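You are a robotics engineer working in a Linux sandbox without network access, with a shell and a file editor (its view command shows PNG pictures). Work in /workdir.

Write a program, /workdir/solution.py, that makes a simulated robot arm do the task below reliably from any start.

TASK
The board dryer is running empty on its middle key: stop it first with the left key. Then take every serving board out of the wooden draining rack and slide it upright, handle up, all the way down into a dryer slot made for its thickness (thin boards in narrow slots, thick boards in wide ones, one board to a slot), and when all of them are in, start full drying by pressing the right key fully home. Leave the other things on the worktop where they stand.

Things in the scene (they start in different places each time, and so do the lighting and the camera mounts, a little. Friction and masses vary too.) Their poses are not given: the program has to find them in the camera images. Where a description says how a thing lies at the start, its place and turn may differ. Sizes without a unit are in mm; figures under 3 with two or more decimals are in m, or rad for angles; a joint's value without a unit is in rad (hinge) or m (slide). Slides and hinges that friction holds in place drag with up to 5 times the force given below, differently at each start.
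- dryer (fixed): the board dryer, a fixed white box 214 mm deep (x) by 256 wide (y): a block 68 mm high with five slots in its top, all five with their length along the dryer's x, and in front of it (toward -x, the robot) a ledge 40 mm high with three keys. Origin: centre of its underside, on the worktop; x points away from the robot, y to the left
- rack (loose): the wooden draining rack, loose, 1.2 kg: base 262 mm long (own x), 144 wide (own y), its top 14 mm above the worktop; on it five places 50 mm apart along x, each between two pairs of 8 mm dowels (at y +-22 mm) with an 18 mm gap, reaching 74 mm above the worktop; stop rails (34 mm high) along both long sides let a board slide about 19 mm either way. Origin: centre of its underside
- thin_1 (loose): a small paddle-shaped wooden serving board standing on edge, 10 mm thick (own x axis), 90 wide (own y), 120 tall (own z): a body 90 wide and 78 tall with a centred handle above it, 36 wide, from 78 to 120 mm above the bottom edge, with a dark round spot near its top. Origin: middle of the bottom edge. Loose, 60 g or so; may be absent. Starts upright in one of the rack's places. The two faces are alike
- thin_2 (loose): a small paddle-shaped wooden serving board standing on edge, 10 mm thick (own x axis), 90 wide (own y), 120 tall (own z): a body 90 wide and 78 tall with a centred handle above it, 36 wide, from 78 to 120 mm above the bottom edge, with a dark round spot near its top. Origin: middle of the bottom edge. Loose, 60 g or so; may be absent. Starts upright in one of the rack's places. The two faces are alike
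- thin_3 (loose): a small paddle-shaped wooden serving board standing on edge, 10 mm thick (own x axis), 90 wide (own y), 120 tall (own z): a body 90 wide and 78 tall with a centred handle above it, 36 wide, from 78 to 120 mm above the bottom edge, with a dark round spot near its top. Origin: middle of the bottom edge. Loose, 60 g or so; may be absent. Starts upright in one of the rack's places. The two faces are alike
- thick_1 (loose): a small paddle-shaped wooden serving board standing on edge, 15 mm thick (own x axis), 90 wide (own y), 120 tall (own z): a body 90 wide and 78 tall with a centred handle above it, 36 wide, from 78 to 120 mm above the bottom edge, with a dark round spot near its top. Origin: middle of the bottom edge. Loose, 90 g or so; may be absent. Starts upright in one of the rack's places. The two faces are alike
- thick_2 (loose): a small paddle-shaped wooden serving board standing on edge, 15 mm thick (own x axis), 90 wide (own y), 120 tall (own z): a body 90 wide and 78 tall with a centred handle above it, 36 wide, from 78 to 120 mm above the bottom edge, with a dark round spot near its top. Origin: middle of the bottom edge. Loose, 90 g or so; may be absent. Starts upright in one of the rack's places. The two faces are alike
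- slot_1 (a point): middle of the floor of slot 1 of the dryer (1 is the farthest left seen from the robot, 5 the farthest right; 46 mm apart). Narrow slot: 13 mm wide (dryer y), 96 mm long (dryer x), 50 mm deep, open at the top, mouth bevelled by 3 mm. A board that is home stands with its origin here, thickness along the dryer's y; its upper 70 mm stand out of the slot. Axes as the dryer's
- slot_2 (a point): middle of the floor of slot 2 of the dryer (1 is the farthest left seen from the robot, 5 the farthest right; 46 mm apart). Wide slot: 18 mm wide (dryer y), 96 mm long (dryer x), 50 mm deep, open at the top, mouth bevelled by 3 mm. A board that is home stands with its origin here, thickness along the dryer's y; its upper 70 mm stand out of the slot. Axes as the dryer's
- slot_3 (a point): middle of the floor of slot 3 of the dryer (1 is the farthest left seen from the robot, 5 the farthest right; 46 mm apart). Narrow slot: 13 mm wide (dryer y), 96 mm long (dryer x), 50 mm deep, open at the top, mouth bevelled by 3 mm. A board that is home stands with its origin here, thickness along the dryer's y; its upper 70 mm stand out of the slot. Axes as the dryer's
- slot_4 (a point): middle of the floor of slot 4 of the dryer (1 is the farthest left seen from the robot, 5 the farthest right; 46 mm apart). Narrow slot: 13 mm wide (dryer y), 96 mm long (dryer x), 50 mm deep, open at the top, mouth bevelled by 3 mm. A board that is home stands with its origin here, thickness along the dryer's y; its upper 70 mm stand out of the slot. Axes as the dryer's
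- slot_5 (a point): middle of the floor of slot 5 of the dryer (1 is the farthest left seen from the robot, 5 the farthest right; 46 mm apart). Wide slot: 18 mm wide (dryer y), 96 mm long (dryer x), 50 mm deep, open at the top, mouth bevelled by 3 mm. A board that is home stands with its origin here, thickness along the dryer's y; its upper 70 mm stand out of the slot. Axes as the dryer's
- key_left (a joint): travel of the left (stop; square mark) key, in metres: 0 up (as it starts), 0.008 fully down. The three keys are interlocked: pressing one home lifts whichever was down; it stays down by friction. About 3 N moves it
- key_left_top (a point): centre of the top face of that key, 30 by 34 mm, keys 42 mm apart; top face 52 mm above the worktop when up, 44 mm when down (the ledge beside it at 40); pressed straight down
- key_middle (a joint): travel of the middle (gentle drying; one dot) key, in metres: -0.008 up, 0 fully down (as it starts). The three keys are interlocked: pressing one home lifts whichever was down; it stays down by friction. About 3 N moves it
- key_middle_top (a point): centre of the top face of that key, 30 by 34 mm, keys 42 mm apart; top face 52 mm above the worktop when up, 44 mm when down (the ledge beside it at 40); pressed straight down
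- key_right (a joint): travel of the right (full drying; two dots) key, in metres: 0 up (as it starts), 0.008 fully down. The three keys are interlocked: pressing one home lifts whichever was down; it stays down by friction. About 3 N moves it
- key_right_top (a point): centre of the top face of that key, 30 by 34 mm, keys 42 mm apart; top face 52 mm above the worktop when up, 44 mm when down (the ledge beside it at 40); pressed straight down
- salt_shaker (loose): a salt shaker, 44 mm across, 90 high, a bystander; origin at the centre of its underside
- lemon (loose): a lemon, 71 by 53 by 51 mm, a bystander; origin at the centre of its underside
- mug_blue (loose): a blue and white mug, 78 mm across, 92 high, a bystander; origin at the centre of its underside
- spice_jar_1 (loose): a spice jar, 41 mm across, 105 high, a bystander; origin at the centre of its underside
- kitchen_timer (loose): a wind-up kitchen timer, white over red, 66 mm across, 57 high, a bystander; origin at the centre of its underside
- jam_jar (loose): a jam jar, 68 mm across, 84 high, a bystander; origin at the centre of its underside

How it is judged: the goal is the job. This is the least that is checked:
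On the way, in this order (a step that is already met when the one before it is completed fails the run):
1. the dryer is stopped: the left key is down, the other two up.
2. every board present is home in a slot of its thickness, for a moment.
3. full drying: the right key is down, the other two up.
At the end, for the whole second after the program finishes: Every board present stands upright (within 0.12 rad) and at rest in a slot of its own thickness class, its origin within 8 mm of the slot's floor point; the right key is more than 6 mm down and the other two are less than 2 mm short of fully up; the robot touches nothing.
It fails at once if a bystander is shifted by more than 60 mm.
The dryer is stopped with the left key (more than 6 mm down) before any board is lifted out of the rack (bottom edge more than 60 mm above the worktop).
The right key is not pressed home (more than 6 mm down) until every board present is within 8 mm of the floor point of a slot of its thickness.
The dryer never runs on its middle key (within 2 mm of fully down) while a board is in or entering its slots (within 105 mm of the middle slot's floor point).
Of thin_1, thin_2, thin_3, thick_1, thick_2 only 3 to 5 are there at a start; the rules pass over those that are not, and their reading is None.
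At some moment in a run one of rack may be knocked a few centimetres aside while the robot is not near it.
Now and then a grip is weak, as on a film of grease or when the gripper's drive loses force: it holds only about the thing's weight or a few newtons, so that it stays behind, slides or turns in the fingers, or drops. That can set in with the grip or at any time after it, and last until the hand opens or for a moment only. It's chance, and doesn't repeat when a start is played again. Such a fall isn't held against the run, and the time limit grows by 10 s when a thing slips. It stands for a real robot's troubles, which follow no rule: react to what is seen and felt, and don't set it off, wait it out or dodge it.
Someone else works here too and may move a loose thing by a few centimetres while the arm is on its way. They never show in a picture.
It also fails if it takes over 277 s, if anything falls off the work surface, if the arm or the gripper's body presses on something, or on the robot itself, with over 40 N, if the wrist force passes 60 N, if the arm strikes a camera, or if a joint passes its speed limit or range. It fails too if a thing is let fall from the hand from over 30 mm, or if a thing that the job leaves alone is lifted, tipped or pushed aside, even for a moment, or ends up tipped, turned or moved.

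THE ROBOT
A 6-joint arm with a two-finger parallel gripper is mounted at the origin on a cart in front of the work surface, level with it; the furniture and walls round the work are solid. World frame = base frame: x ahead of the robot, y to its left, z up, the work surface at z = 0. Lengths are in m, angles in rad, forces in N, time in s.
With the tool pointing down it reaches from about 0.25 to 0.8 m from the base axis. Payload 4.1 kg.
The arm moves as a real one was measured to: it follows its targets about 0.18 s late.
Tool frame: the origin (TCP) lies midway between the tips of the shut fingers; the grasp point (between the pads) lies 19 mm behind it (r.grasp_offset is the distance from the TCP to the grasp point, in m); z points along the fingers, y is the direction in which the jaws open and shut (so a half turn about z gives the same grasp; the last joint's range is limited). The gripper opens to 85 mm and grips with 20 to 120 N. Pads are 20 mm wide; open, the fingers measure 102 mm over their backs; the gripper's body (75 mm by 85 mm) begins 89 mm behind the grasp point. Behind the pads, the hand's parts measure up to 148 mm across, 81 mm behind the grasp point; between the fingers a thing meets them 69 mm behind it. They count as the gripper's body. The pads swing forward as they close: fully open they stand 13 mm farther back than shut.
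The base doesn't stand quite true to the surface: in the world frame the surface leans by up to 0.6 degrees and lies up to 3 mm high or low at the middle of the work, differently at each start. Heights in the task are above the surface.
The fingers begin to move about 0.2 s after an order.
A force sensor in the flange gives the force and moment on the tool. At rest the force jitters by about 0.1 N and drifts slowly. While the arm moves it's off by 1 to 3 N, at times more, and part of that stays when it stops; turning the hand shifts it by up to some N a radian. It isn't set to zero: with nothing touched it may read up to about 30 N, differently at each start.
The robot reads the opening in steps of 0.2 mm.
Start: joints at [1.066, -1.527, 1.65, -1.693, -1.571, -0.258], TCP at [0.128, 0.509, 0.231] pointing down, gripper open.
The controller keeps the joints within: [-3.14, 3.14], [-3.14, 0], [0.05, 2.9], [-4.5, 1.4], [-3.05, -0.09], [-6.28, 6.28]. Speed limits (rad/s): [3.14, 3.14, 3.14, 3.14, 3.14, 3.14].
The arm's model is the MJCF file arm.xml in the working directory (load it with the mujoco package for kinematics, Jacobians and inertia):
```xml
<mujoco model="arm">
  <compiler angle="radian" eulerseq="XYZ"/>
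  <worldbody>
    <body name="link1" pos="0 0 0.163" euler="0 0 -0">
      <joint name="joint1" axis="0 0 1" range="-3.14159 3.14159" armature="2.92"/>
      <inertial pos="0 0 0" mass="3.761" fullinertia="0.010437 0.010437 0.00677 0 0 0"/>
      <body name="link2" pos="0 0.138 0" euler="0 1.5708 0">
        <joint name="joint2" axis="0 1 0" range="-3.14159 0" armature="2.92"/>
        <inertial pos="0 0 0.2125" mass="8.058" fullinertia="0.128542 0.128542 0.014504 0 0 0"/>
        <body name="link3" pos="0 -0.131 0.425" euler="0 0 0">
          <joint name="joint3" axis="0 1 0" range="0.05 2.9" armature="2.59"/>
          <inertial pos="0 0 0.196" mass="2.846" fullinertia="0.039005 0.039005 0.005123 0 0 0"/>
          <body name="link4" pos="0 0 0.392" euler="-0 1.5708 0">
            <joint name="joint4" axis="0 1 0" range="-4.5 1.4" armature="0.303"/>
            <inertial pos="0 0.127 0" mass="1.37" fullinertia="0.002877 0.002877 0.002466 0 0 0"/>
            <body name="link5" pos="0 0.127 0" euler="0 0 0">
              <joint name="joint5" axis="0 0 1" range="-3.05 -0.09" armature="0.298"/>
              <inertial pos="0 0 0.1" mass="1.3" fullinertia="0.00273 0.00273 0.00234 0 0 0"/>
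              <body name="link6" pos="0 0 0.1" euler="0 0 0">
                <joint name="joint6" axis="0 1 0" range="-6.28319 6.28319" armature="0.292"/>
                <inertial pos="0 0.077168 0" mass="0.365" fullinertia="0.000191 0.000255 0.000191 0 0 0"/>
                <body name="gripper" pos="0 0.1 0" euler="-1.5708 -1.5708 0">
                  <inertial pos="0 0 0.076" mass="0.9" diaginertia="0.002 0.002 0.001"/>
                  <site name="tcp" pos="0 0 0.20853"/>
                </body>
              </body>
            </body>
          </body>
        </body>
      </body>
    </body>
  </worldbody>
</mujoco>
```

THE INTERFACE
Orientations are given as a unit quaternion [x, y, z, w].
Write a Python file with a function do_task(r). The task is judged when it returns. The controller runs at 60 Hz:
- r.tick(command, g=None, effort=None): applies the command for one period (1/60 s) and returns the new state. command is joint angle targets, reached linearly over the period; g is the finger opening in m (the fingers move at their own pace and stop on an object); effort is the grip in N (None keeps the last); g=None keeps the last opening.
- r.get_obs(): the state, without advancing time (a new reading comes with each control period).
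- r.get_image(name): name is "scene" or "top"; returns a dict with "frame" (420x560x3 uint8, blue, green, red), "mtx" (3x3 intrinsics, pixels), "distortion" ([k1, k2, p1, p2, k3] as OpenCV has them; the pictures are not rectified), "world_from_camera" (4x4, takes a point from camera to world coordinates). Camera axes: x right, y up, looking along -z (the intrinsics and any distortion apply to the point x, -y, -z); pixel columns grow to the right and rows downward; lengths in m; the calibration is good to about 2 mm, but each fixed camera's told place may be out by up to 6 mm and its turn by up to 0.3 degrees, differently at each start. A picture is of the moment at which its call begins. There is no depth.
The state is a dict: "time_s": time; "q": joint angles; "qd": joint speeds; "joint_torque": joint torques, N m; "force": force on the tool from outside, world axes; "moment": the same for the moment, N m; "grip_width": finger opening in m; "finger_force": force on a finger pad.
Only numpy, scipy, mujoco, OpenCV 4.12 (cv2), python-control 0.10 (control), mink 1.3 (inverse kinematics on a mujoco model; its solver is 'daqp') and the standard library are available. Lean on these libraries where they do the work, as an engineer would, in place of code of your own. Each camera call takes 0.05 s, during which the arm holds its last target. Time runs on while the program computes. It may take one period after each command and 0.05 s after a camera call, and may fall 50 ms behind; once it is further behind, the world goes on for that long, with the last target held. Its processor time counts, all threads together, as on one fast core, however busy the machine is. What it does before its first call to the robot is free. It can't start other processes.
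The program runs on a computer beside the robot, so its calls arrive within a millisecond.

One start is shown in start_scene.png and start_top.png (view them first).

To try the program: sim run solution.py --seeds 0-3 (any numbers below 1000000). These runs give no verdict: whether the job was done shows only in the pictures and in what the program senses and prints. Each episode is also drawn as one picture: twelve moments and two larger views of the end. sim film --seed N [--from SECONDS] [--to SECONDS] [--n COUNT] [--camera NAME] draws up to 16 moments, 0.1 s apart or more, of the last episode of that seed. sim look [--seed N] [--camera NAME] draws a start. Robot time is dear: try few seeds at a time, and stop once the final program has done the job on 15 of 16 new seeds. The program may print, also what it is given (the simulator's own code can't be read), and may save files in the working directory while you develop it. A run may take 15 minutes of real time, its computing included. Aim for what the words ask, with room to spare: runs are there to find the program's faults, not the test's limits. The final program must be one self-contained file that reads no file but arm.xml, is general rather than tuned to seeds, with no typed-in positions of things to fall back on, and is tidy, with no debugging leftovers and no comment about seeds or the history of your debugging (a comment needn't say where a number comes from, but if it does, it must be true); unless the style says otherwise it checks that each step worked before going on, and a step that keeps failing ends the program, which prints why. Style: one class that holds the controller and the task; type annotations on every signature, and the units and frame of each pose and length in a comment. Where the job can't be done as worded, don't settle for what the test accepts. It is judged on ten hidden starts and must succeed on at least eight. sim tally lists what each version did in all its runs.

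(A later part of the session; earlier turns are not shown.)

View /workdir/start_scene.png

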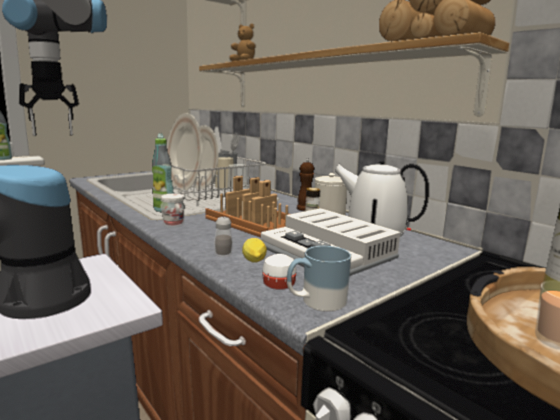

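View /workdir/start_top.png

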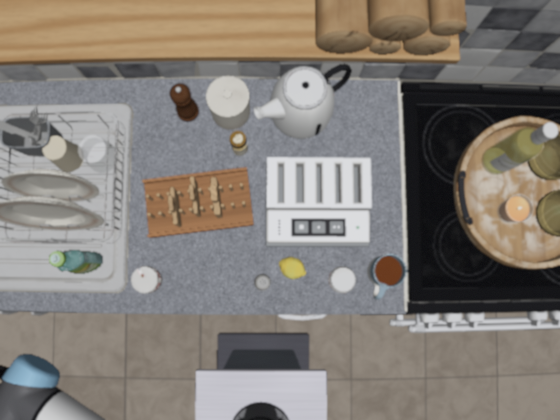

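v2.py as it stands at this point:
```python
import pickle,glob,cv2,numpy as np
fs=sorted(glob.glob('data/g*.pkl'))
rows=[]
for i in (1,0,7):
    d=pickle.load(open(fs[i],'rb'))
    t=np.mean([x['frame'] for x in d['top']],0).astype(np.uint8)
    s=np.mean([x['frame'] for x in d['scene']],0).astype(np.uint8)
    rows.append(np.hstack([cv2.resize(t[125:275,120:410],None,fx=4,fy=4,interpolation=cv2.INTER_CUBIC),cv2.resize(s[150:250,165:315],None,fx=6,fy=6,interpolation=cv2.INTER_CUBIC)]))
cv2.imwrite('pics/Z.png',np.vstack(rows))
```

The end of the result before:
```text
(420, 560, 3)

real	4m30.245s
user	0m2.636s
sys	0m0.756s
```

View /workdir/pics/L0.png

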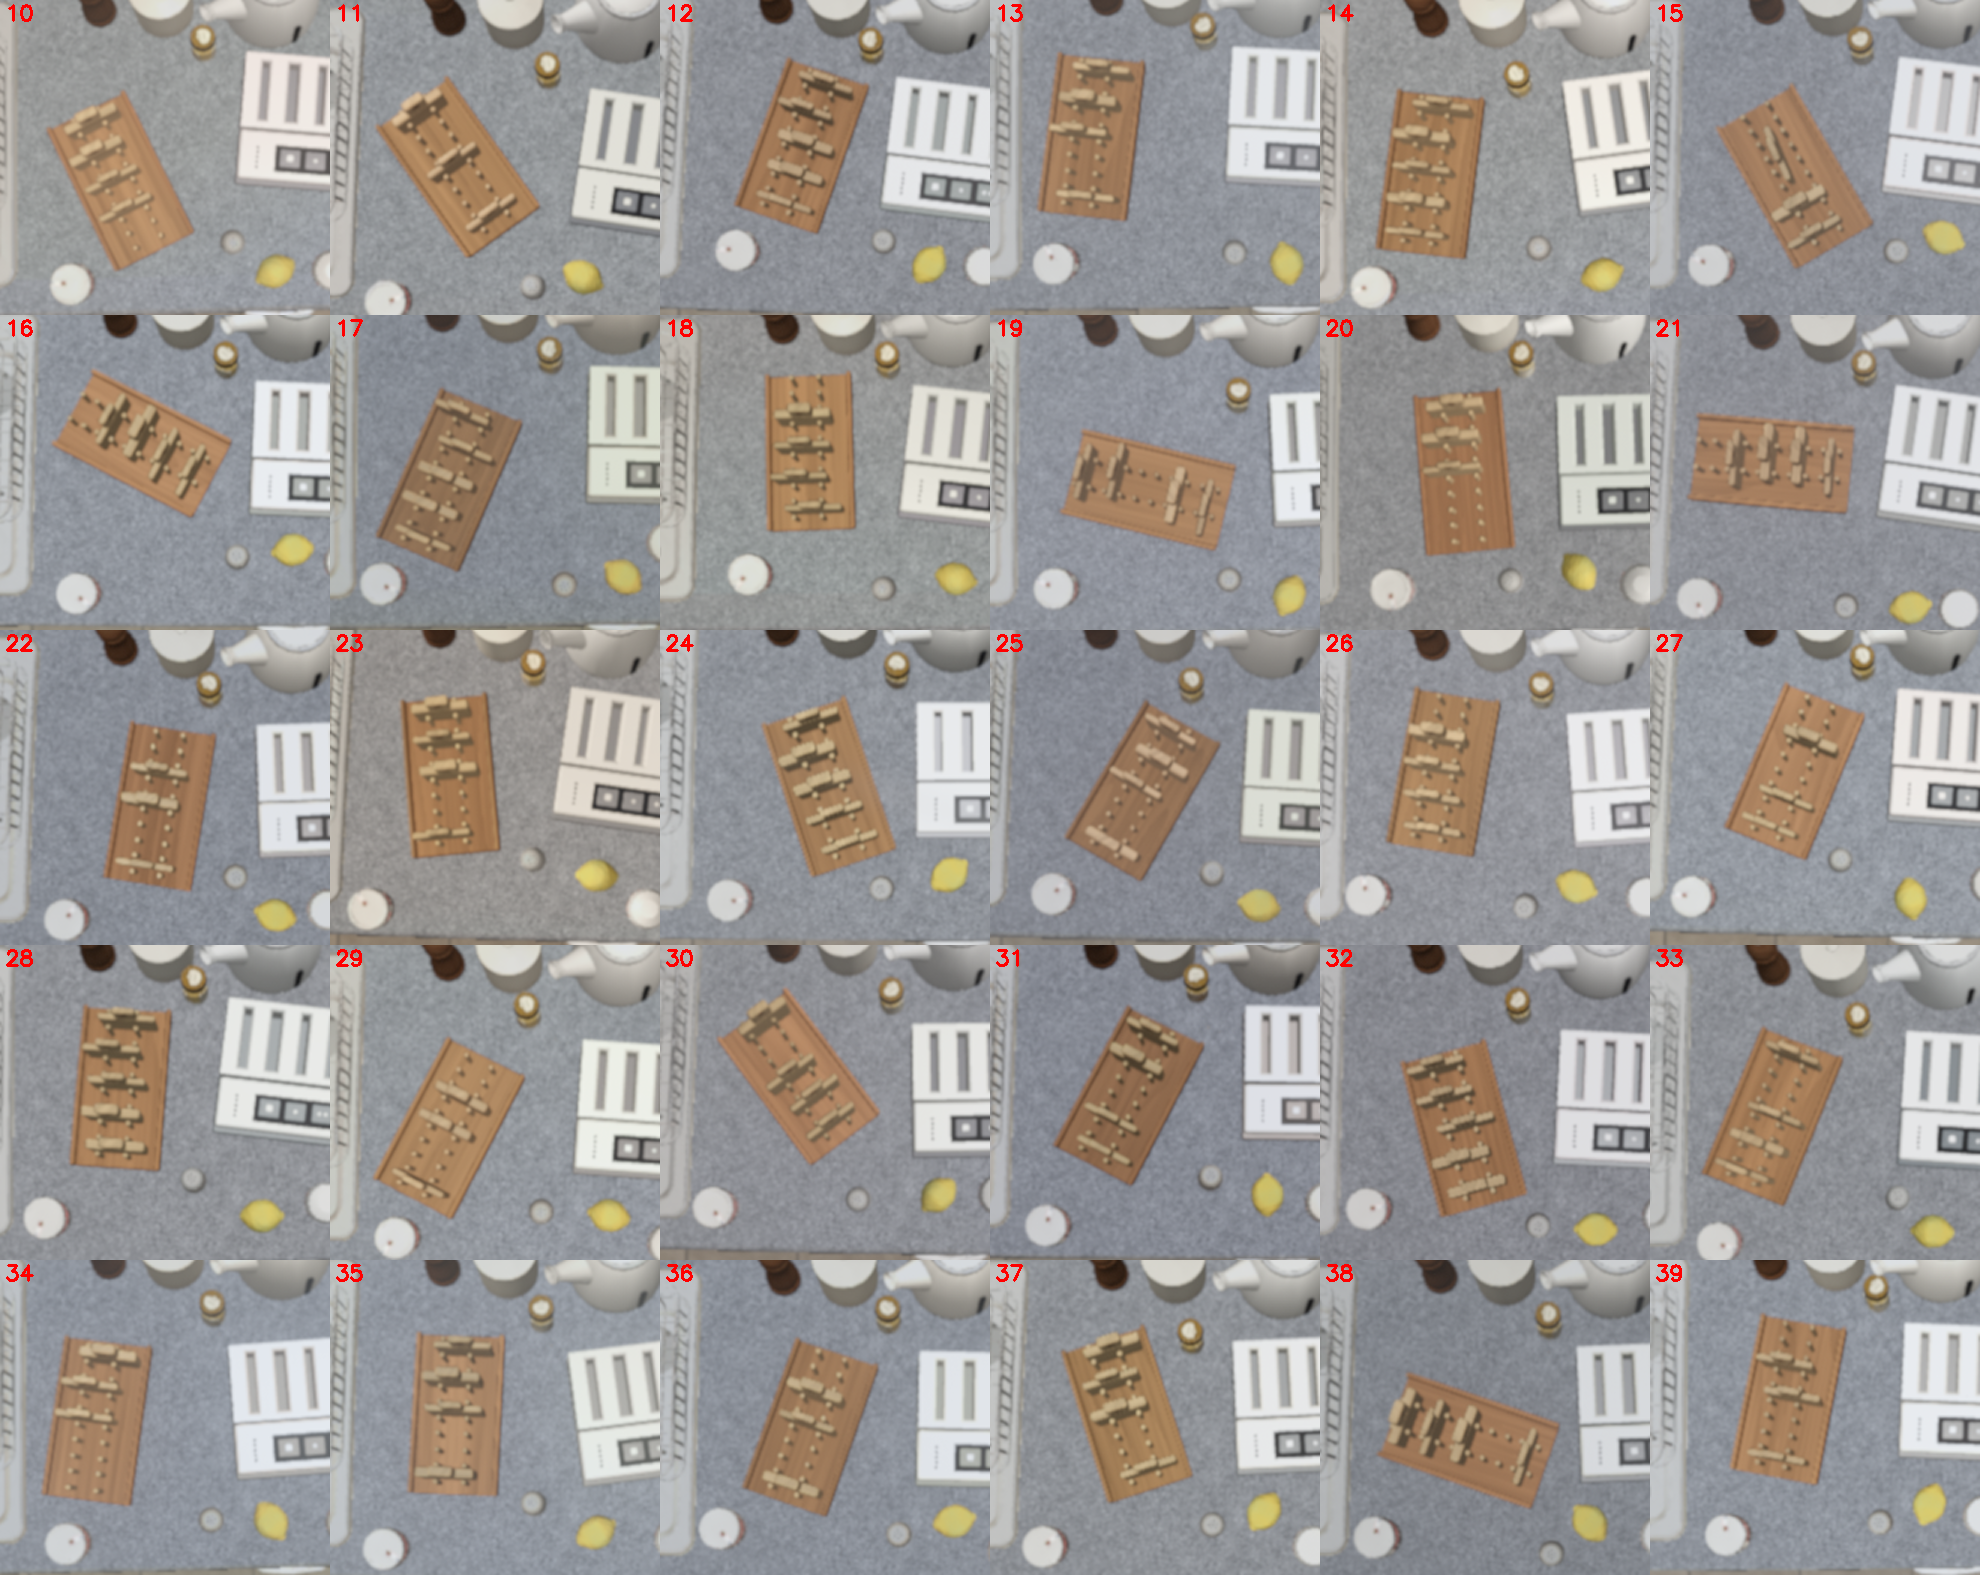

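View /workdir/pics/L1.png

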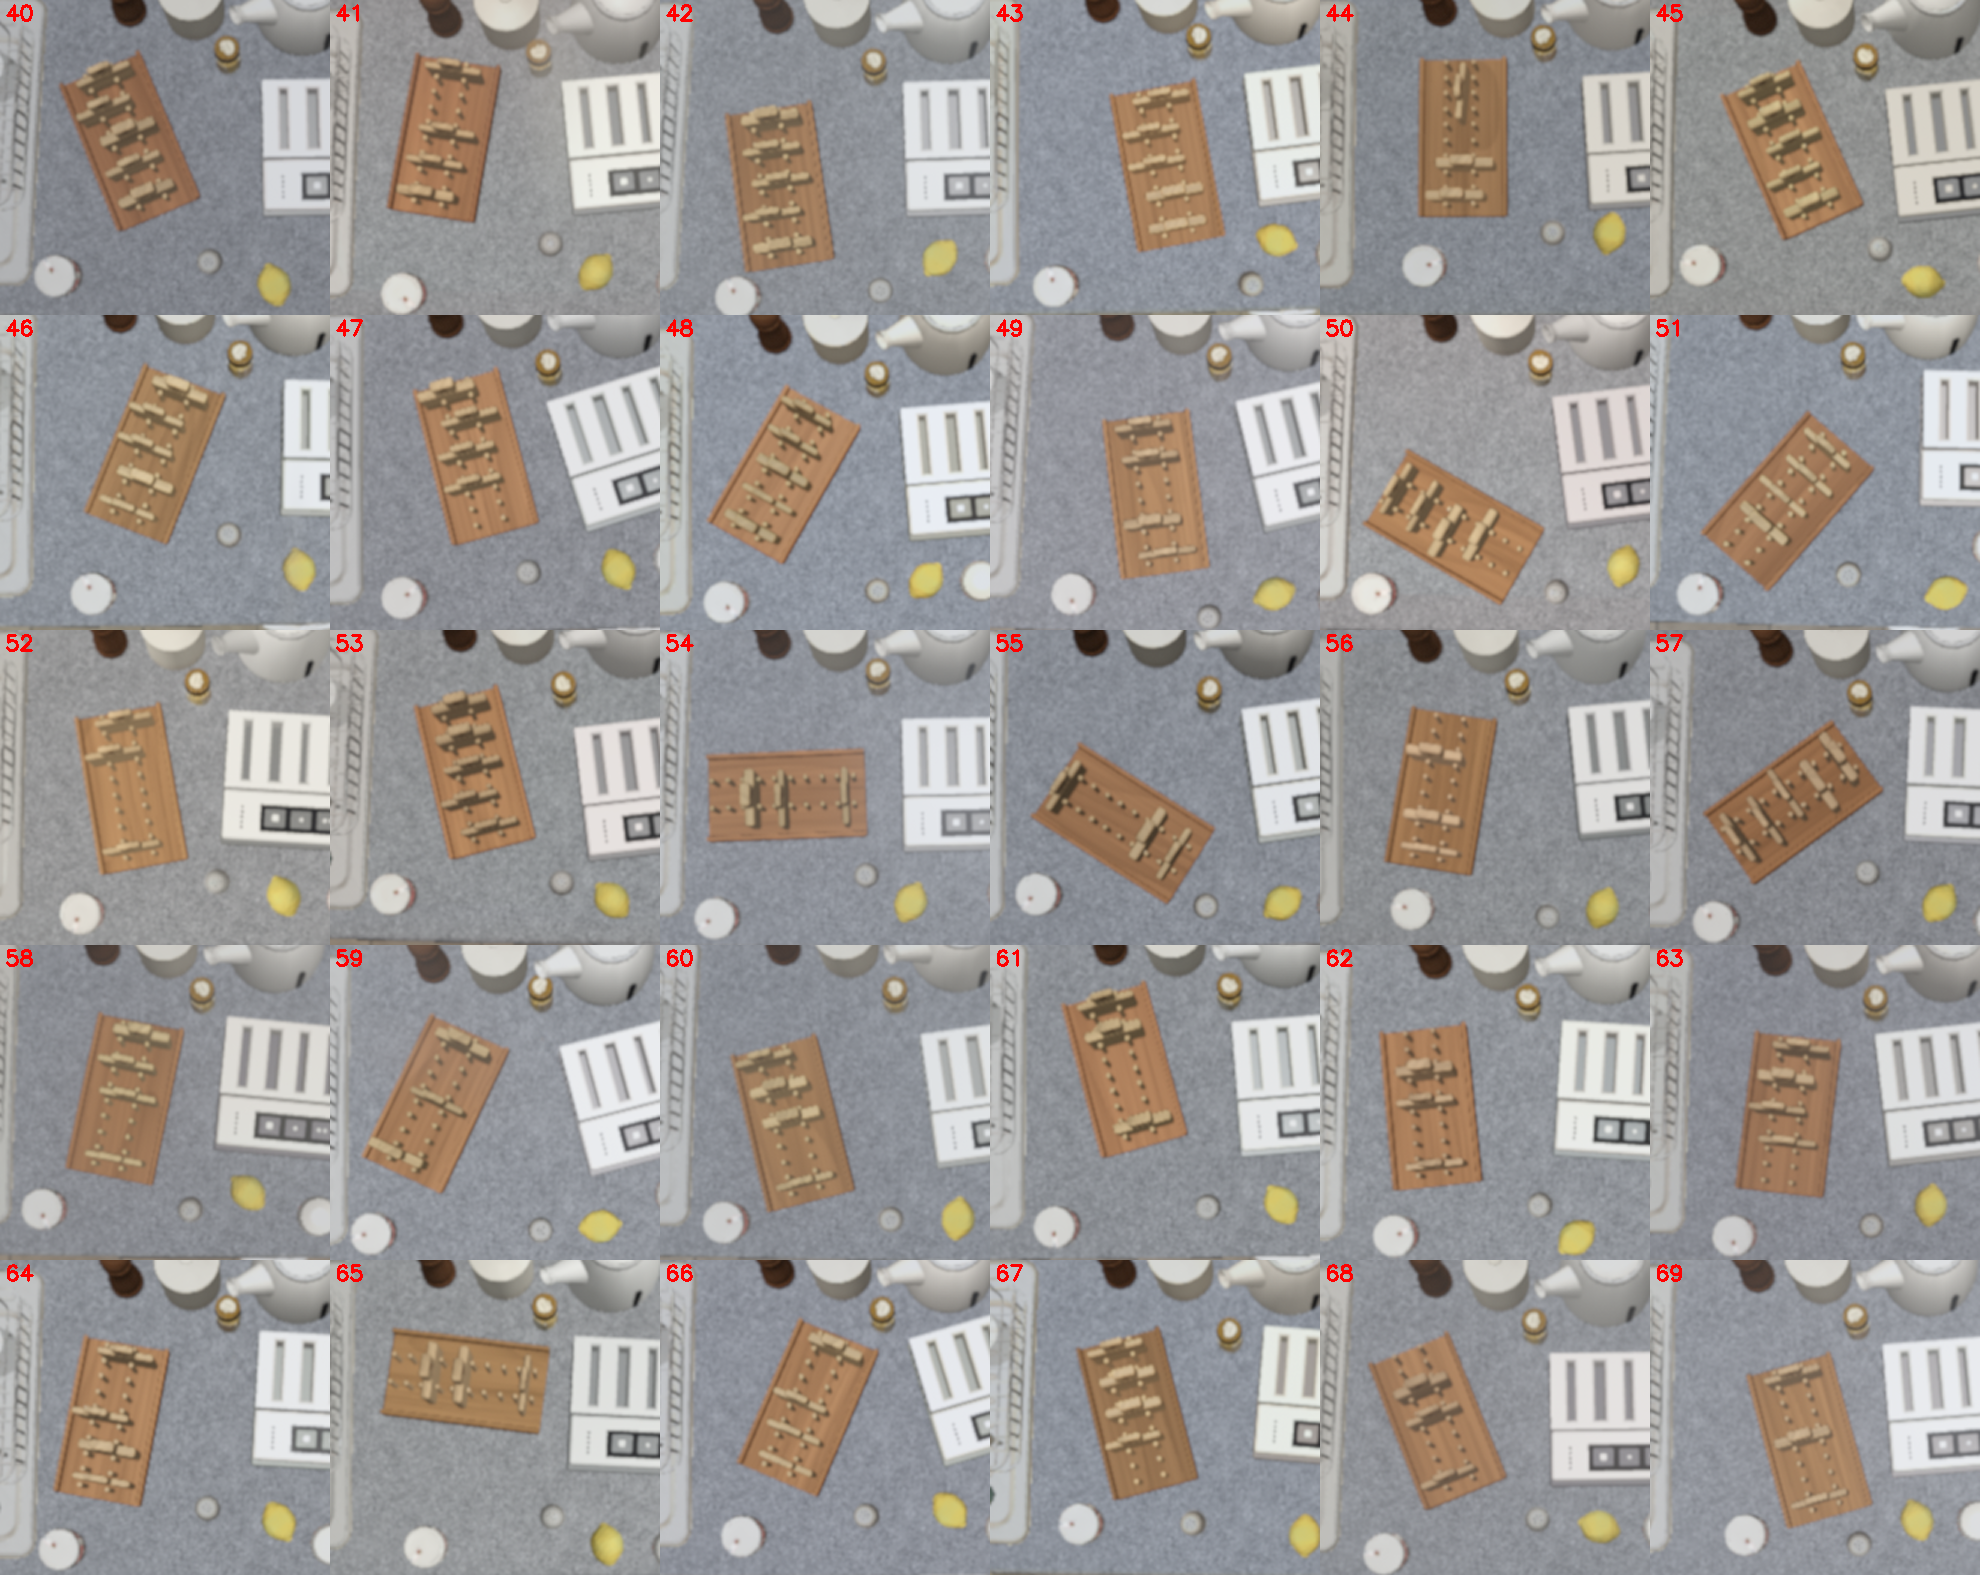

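```bash
cd /workdir; cat > v3.py <<'E'
import pickle,glob,cv2,numpy as np
from scipy.optimize import least_squares
from scipy.ndimage import map_coordinates
fs=sorted(glob.glob('data/g*.pkl'))
def rect(im,img,o,ex,ey,size):
    T=np.linalg.inv(im['world_from_camera']); F=np.diag([1,-1,-1.])
    H=F@np.column_stack([T[:3,:3]@ex,T[:3,:3]@ey,T[:3,:3]@o+T[:3,3]])
    mx,my=cv2.initUndistortRectifyMap(im['mtx'],np.array(im['distortion']),np.linalg.inv(H),np.eye(3),size,cv2.CV_32FC1)
    return cv2.remap(img,mx,my,cv2.INTER_CUBIC)
out=[]
for f in fs:
    d=pickle.load(open(f,'rb')); im=d['top'][0]; img=np.mean([x['frame'] for x in d['top']],0).astype(np.float32)
    g=img.min(2)
    R=rect(im,g,np.array([.3,-.35,.068]),np.array([.001,0,0]),np.array([0,.001,0]),(400,500))
    m=(R>0.85*np.percentile(R,95)).astype(np.uint8)
    m=cv2.morphologyEx(m,cv2.MORPH_CLOSE,np.ones((9,9)))
    cs,_=cv2.findContours(m,cv2.RETR_EXTERNAL,cv2.CHAIN_APPROX_NONE); c=max(cs,key=cv2.contourArea)
    (u,v),(w,h),a=cv2.minAreaRect(c); 
    if w>h: w,h,a=h,w,a-90
    c=np.array([.3+u/1e3,-.35+v/1e3,0]);a=np.radians(a); ex=np.array([np.cos(a),np.sin(a),0]);ey=np.array([-np.sin(a),np.cos(a),0])
    s=.00025
    def edges(p):
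        gr=np.gradient(p); return [(round((i*s-.14)*1e3,1),int(np.sign(gr[i]))) for i in range(1,len(p)-1) if abs(gr[i])>1 and abs(gr[i])>=abs(gr[i-1]) and abs(gr[i])>abs(gr[i+1])]
    V={z:cv2.GaussianBlur(rect(im,g,c-.14*ex-.14*ey+[0,0,z],ex*s,ey*s,(1120,1120)),(0,0),2) for z in (.068,.04,.052)}
    I=lambda mm:int((mm/1e3+.14)/s)
    print(np.round(c,3),round(np.degrees(a),1),w,h)
    print(' block x solid',edges(V[.068][I(-120):I(-110)].mean(0)))
    print(' block x slot',edges(V[.068][I(42):I(50)].mean(0)))
    print(' block y',edges(V[.068][:,I(20):I(70)].mean(1)))
    print(' ledge x',edges(V[.04][I(-120):I(-110)].mean(0)))
    print(' key x',edges(V[.052][I(38):I(46)].mean(0))[:7])
    print(' key y',edges(V[.052][:,I(-70):I(-60)].mean(1)))
    out.append(cv2.resize(rect(im,img,c-.14*ex-.14*ey+[0,0,.068],ex*s,ey*s,(1120,1120)),(560,560)))
cv2.imwrite('pics/Z.png',np.vstack([np.hstack(out[:3]),np.hstack(out[3:6])]))
E
python v3.py
```

View /workdir/pics/Z.png

```text
[ 0.568 -0.125  0.   ] 7.6 202.14442443847656 251.3754119873047
 block x solid [(-100.5, 1), (-26.8, -1), (-22.0, 1), (100.2, -1)]
 block x slot [(-113.5, -1), (-101.5, 1), (-87.5, -1), (-81.3, 1), (-75.8, 1), (-73.0, 1), (-71.5, 1), (-61.5, -1), (-60.3, -1), (-57.5, -1), (-52.5, -1), (-47.5, 1), (-26.3, -1), (-21.8, 1), (-10.0, -1), (78.5, -1), (85.5, 1), (87.5, 1), (100.2, -1), (101.7, -1)]
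 block y [(-124.5, 1), (-99.5, -1), (-91.8, 1), (-81.3, 1), (-51.5, -1), (-44.8, 1), (-38.3, 1), (-6.0, -1), (-0.3, 1), (7.5, 1), (37.0, -1), (42.2, 1), (56.0, 1), (84.7, -1), (99.2, 1), (125.5, -1), (130.5, 1)]
 ledge x [(-99.2, 1), (-23.8, -1), (-19.0, 1), (106.5, -1)]
 key x [(-113.0, -1), (-101.0, 1), (-87.0, -1), (-80.5, 1), (-75.3, 1), (-70.8, 1), (-60.5, -1)]
 key y [(-121.0, 1), (-120.0, 1), (-95.0, -1), (-89.8, 1), (-88.8, 1), (-62.5, -1), (-57.3, 1), (-51.3, 1), (-50.0, 1), (-44.5, -1), (-39.5, 1), (-33.5, -1), (-23.8, -1), (-16.0, 1), (-2.0, 1), (5.0, -1), (17.7, -1), (24.7, 1), (36.5, 1), (48.0, -1), (59.5, -1), (65.0, 1), (93.0, -1), (98.0, 1), (124.2, -1), (130.2, 1)]
[ 0.582 -0.168  0.   ] -8.5 208.0274200439453 251.9591064453125
 block x solid [(-117.8, -1), (-104.3, 1), (-28.3, -1), (-23.3, 1), (100.5, -1)]
 block x slot [(-118.3, -1), (-104.5, 1), (-90.0, -1), (-83.5, 1), (-78.3, 1), (-73.8, 1), (-62.0, -1), (-54.5, -1), (-49.8, 1), (-28.0, -1), (-23.3, 1), (-11.3, -1), (-9.5, -1), (85.2, 1), (87.2, 1), (100.2, -1)]
 block y [(-125.8, 1), (-99.8, -1), (-82.0, 1), (-51.5, -1), (-38.3, 1), (-5.8, -1), (7.7, 1), (37.7, -1), (56.2, 1), (86.2, -1), (100.0, 1), (126.0, -1)]
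 ledge x [(-115.3, -1), (-102.3, 1), (-24.3, -1), (-19.3, 1), (106.7, -1)]
 key x [(-116.8, -1), (-102.8, 1), (-88.0, -1), (-81.5, 1), (-73.5, 1), (-71.8, 1), (-61.3, -1)]
 key y [(-121.5, 1), (-120.3, 1), (-95.5, -1), (-89.3, 1), (-62.3, -1), (-57.5, 1), (-52.0, 1), (-50.0, 1), (-44.3, -1), (-39.8, 1), (-33.3, -1), (-23.5, -1), (-16.0, 1), (-2.3, 1), (4.7, -1), (17.7, -1), (25.0, 1), (36.5, 1), (48.2, -1), (60.0, -1), (65.2, 1), (93.8, -1), (98.5, 1), (125.2, -1)]
[ 0.569 -0.127  0.   ] 1.9 203.7408905029297 251.2318878173828
 block x solid [(-114.5, -1), (-102.5, 1), (-100.8, 1), (-27.8, -1), (-21.5, 1), (101.2, -1)]
 block x slot [(-111.3, 1), (-102.0, 1), (-87.5, -1), (-82.8, 1), (-81.0, 1), (-75.3, 1), (-73.0, 1), (-71.3, 1), (-63.3, -1), (-61.3, -1), (-59.5, -1), (-56.3, -1), (-53.5, -1), (-47.5, 1), (-27.3, -1), (-21.0, 1), (-10.8, -1), (-8.8, -1), (77.0, -1), (79.0, -1), (86.2, 1), (88.5, 1), (91.0, 1), (101.2, -1), (103.2, -1)]
 block y [(-126.8, 1), (-99.5, -1), (-81.5, 1), (-51.5, -1), (-38.0, 1), (-5.8, -1), (8.0, 1), (38.0, -1), (57.0, 1), (86.5, -1), (100.7, 1), (125.5, -1)]
 ledge x [(-113.8, -1), (-100.5, 1), (-24.0, -1), (-17.8, 1), (107.5, -1)]
 key x [(-110.3, 1), (-101.0, 1), (-86.3, -1), (-79.8, 1), (-77.3, 1), (-74.0, 1), (-71.8, 1)]
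 key y [(-121.8, 1), (-119.8, 1), (-97.2, -1), (-95.5, -1), (-90.5, 1), (-88.5, 1), (-63.3, -1), (-57.3, 1), (-54.3, 1), (-51.5, 1), (-44.5, -1), (-40.0, 1), (-34.5, -1), (-33.0, -1), (-25.0, -1), (-23.0, -1), (-15.8, 1), (-3.0, 1), (3.8, -1), (18.2, -1), (25.2, 1), (35.2, 1), (37.0, 1), (47.2, -1), (48.7, -1), (59.2, -1), (65.8, 1), (93.0, -1), (97.5, 1), (126.0, -1)]
[ 0.554 -0.18   0.   ] -5.9 203.1922607421875 251.20330810546875
 block x solid [(-138.8, 1), (-136.2, 1), (-133.8, 1), (-132.2, 1), (-124.3, 1), (-123.3, 1), (-101.5, 1), (-27.0, -1), (-22.0, 1), (101.0, -1), (103.0, -1)]
 block x slot [(-139.0, 1), (-110.5, 1), (-101.2, 1), (-87.0, -1), (-80.5, 1), (-75.0, 1), (-72.5, 1), (-71.0, 1), (-61.0, -1), (-59.0, -1), (-56.0, -1), (-53.3, -1), (-47.3, 1), (-27.3, -1), (-21.0, 1), (-10.8, -1), (-8.8, -1), (78.7, -1), (86.0, 1), (88.0, 1), (90.2, 1), (100.7, -1), (102.7, -1)]
 block y [(-126.2, 1), (-99.8, -1), (-93.0, 1), (-80.8, 1), (-51.5, -1), (-45.5, 1), (-37.3, 1), (-6.3, -1), (-1.0, 1), (8.5, 1), (36.5, -1), (41.7, 1), (57.0, 1), (84.5, -1), (101.0, 1), (125.7, -1)]
 ledge x [(-138.2, 1), (-135.8, 1), (-124.5, 1), (-114.0, -1), (-109.0, 1), (-99.8, 1), (-23.8, -1), (-17.5, 1), (107.0, -1), (109.0, -1)]
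 key x [(-138.8, 1), (-109.5, 1), (-100.0, 1), (-87.5, -1), (-85.8, -1), (-80.5, 1), (-79.0, 1)]
 key y [(-121.0, 1), (-119.3, 1), (-96.5, -1), (-95.0, -1), (-89.8, 1), (-63.0, -1), (-56.8, 1), (-53.8, 1), (-51.0, 1), (-44.3, -1), (-34.3, -1), (-32.5, -1), (-24.8, -1), (-15.3, 1), (-3.0, 1), (4.0, -1), (16.2, -1), (18.2, -1), (25.5, 1), (35.5, 1), (37.0, 1), (47.2, -1), (49.0, -1), (59.0, -1), (66.0, 1), (93.2, -1), (98.5, 1), (124.0, -1), (125.5, -1), (130.5, 1)]
[ 0.583 -0.153  0.   ] -2.6 203.38417053222656 249.81719970703125
 block x solid [(-101.5, 1), (-26.3, -1), (-20.0, 1), (102.5, -1)]
 block x slot [(-110.5, 1), (-101.0, 1), (-87.0, -1), (-80.5, 1), (-75.8, 1), (-72.8, 1), (-70.8, 1), (-61.3, -1), (-59.5, -1), (-57.3, -1), (-51.8, -1), (-47.0, 1), (-45.8, 1), (-25.8, -1), (-20.0, 1), (-7.8, -1), (78.0, -1), (85.2, 1), (87.2, 1), (89.5, 1), (102.0, -1), (123.7, -1), (126.0, -1)]
 block y [(-126.5, 1), (-125.0, 1), (-100.5, -1), (-98.5, -1), (-91.8, 1), (-83.8, 1), (-81.8, 1), (-53.0, -1), (-51.0, -1), (-44.3, 1), (-41.5, 1), (-39.0, 1), (-37.3, 1), (-6.0, -1), (0.5, 1), (3.3, 1), (6.0, 1), (7.7, 1), (36.5, -1), (42.5, 1), (55.2, 1), (57.0, 1), (85.2, -1), (97.8, 1), (99.5, 1), (125.5, -1)]
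 ledge x [(-109.3, 1), (-99.5, 1), (-22.5, -1), (-16.5, 1), (106.5, -1), (108.5, -1), (110.5, -1)]
 key x [(-109.5, 1), (-100.0, 1), (-85.8, -1), (-79.3, 1), (-74.3, 1), (-71.5, 1), (-69.5, 1)]
 key y [(-122.0, 1), (-95.5, -1), (-89.0, 1), (-64.3, -1), (-62.5, -1), (-58.0, 1), (-52.8, 1), (-50.5, 1), (-44.3, -1), (-39.5, 1), (-34.0, -1), (-26.5, -1), (-24.5, -1), (-16.8, 1), (-15.3, 1), (-3.0, 1), (3.8, -1), (16.2, -1), (18.0, -1), (25.0, 1), (36.7, 1), (46.5, -1), (48.5, -1), (58.5, -1), (64.8, 1), (93.0, -1), (97.5, 1), (124.0, -1), (126.0, -1)]
[ 0.583 -0.139  0.   ] -3.9 204.8761444091797 249.67530822753906
 block x solid [(-111.0, 1), (-101.5, 1), (-26.5, -1), (-20.3, 1), (102.5, -1)]
 block x slot [(-111.3, 1), (-101.8, 1), (-87.5, -1), (-80.5, 1), (-76.0, 1), (-72.8, 1), (-71.0, 1), (-60.8, -1), (-59.0, -1), (-56.8, -1), (-51.5, -1), (-46.5, 1), (-45.0, 1), (-24.8, -1), (-20.3, 1), (-8.0, -1), (-6.5, -1), (77.5, -1), (79.2, -1), (86.8, 1), (89.0, 1), (102.2, -1), (104.0, -1), (121.7, -1), (124.2, -1)]
 block y [(-126.2, 1), (-124.8, 1), (-99.8, -1), (-93.3, 1), (-83.0, 1), (-51.5, -1), (-45.5, 1), (-41.8, 1), (-39.8, 1), (-6.3, -1), (-1.5, 1), (6.0, 1), (36.2, -1), (41.5, 1), (54.2, 1), (84.2, -1), (97.8, 1), (125.2, -1)]
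 ledge x [(-108.8, 1), (-99.0, 1), (-20.8, -1), (-16.0, 1), (109.2, -1), (111.3, -1)]
 key x [(-109.8, 1), (-100.2, 1), (-85.8, -1), (-78.8, 1), (-74.0, 1), (-70.8, 1), (-69.0, 1)]
 key y [(-122.5, 1), (-120.5, 1), (-95.8, -1), (-89.0, 1), (-64.0, -1), (-57.8, 1), (-52.0, 1), (-50.0, 1), (-33.0, -1), (-30.8, -1), (-25.8, -1), (-16.0, 1), (-2.3, 1), (3.8, -1), (5.0, -1), (15.7, -1), (17.5, -1), (24.7, 1), (34.8, 1), (36.5, 1), (46.7, -1), (48.5, -1), (58.5, -1), (65.5, 1), (92.5, -1), (97.0, 1), (123.5, -1), (125.2, -1)]
[ 0.572 -0.164  0.   ] -2.0 203.39634704589844 251.1610565185547
 block x solid [(-110.8, 1), (-101.2, 1), (-26.5, -1), (-21.5, 1), (-20.3, 1), (102.2, -1)]
 block x slot [(-110.8, 1), (-101.0, 1), (-88.5, -1), (-81.5, 1), (-79.8, 1), (-74.0, 1), (-72.0, 1), (-62.3, -1), (-60.5, -1), (-58.0, -1), (-52.5, -1), (-46.3, 1), (-26.3, -1), (-20.3, 1), (-9.8, -1), (-7.8, -1), (77.7, -1), (79.5, -1), (87.2, 1), (89.2, 1), (92.0, 1), (102.2, -1)]
 block y [(-126.2, 1), (-99.8, -1), (-93.0, 1), (-82.3, 1), (-51.5, -1), (-45.5, 1), (-38.8, 1), (-6.3, -1), (-0.8, 1), (7.7, 1), (36.7, -1), (56.0, 1), (84.7, -1), (99.8, 1), (125.7, -1)]
 ledge x [(-109.3, 1), (-99.5, 1), (-23.0, -1), (-16.8, 1), (108.2, -1)]
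 key x [(-109.5, 1), (-101.2, 1), (-99.8, 1), (-87.3, -1), (-80.3, 1), (-78.3, 1), (-75.5, 1)]
 key y [(-121.5, 1), (-96.8, -1), (-90.0, 1), (-65.0, -1), (-63.3, -1), (-58.5, 1), (-56.5, 1), (-53.5, 1), (-51.0, 1), (-44.8, -1), (-40.0, 1), (-34.3, -1), (-26.5, -1), (-24.8, -1), (-17.0, 1), (-15.3, 1), (-2.8, 1), (4.0, -1), (16.5, -1), (18.2, -1), (25.7, 1), (36.0, 1), (47.5, -1), (57.7, -1), (59.2, -1), (64.8, 1), (66.5, 1), (92.5, -1), (97.8, 1), (124.7, -1)]
[ 0.575 -0.136  0.   ] -4.5 205.17147827148438 250.49020385742188
 block x solid [(-110.0, 1), (-102.3, 1), (-25.3, -1), (-20.5, 1), (101.7, -1), (103.5, -1)]
 block x slot [(-110.5, 1), (-101.5, 1), (-87.0, -1), (-80.5, 1), (-76.0, 1), (-71.0, 1), (-61.3, -1), (-59.5, -1), (-57.3, -1), (-51.8, -1), (-47.0, 1), (-45.8, 1), (-25.8, -1), (-20.0, 1), (-7.5, -1), (-5.8, -1), (78.2, -1), (80.2, -1), (87.2, 1), (102.2, -1), (104.0, -1), (131.2, -1), (133.0, -1)]
 block y [(-126.0, 1), (-99.0, -1), (-93.3, 1), (-83.3, 1), (-51.0, -1), (-45.8, 1), (-40.3, 1), (-5.8, -1), (-0.8, 1), (6.0, 1), (37.0, -1), (54.5, 1), (85.2, -1), (97.8, 1), (125.7, -1)]
 ledge x [(-108.3, 1), (-100.5, 1), (-21.3, -1), (-16.8, 1), (108.0, -1), (110.0, -1)]
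 key x [(-109.3, 1), (-100.0, 1), (-85.5, -1), (-78.8, 1), (-74.0, 1), (-69.2, 1), (-59.3, -1)]
 key y [(-123.5, 1), (-122.0, 1), (-95.5, -1), (-90.3, 1), (-89.0, 1), (-64.0, -1), (-62.8, -1), (-58.0, 1), (-52.5, 1), (-50.3, 1), (-44.3, -1), (-39.5, 1), (-34.0, -1), (-32.0, -1), (-26.3, -1), (-24.5, -1), (-16.8, 1), (-15.3, 1), (-2.8, 1), (3.8, -1), (16.2, -1), (18.0, -1), (25.2, 1), (36.7, 1), (46.7, -1), (48.5, -1), (58.5, -1), (65.0, 1), (92.5, -1), (97.5, 1), (124.2, -1), (126.0, -1)]
[ 0.583 -0.111  0.   ] 11.9 206.68106079101562 251.330078125
 block x solid [(-103.8, 1), (-29.3, -1), (-23.8, 1), (100.7, -1)]
 block x slot [(-112.8, 1), (-103.0, 1), (-89.8, -1), (-83.5, 1), (-73.5, 1), (-63.3, -1), (-54.8, -1), (-49.3, 1), (-28.5, -1), (-23.5, 1), (-12.3, -1), (77.0, -1), (84.7, 1), (100.2, -1)]
 block y [(-126.5, 1), (-99.8, -1), (-92.8, 1), (-81.0, 1), (-51.5, -1), (-45.5, 1), (-37.3, 1), (-6.0, -1), (-0.5, 1), (8.7, 1), (36.7, -1), (42.0, 1), (57.5, 1), (84.7, -1), (89.8, 1), (101.0, 1), (126.0, -1)]
 ledge x [(-111.3, 1), (-101.8, 1), (-25.3, -1), (-20.3, 1), (107.2, -1)]
 key x [(-112.0, 1), (-102.3, 1), (-88.5, -1), (-82.5, 1), (-72.5, 1), (-61.0, -1), (-53.0, -1)]
 key y [(-121.3, 1), (-96.5, -1), (-90.3, 1), (-62.8, -1), (-57.8, 1), (-50.3, 1), (-33.5, -1), (-24.8, -1), (-15.5, 1), (-2.5, 1), (4.0, -1), (18.0, -1), (25.5, 1), (36.5, 1), (47.7, -1), (59.2, -1), (65.5, 1), (93.5, -1), (98.2, 1), (124.7, -1)]
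[ 0.596 -0.164  0.   ] 4.7 207.0459747314453 250.9814453125
 block x solid [(-113.0, 1), (-103.0, 1), (-27.8, -1), (-23.3, 1), (100.2, -1)]
 block x slot [(-113.0, 1), (-103.3, 1), (-90.5, -1), (-89.0, -1), (-83.8, 1), (-82.0, 1), (-74.0, 1), (-72.3, 1), (-62.5, -1), (-60.3, -1), (-54.5, -1), (-48.5, 1), (-28.0, -1), (-22.0, 1), (-11.5, -1), (-9.5, -1), (74.2, -1), (76.2, -1), (84.0, 1), (85.8, 1), (90.8, 1), (99.0, -1), (101.0, -1)]
 block y [(-126.2, 1), (-99.5, -1), (-92.5, 1), (-81.5, 1), (-51.3, -1), (-45.3, 1), (-38.5, 1), (-5.8, -1), (-0.3, 1), (8.2, 1), (37.2, -1), (42.2, 1), (56.7, 1), (85.0, -1), (90.0, 1), (100.2, 1), (126.2, -1)]
 ledge x [(-111.5, 1), (-100.5, 1), (-23.5, -1), (-19.0, 1), (107.0, -1)]
 key x [(-111.8, 1), (-102.0, 1), (-89.3, -1), (-87.5, -1), (-82.3, 1), (-80.5, 1), (-72.5, 1)]
 key y [(-121.5, 1), (-96.2, -1), (-89.8, 1), (-62.8, -1), (-58.3, 1), (-53.0, 1), (-25.8, -1), (-24.0, -1), (-16.5, 1), (17.5, -1), (24.7, 1), (36.5, 1), (46.5, -1), (48.5, -1), (58.8, -1), (65.2, 1), (93.0, -1), (98.8, 1), (125.7, -1)]
[ WARN:0@1.704] global loadsave.cpp:1063 imwrite_ Unsupported depth image for selected encoder is fallbacked to CV_8U.
```

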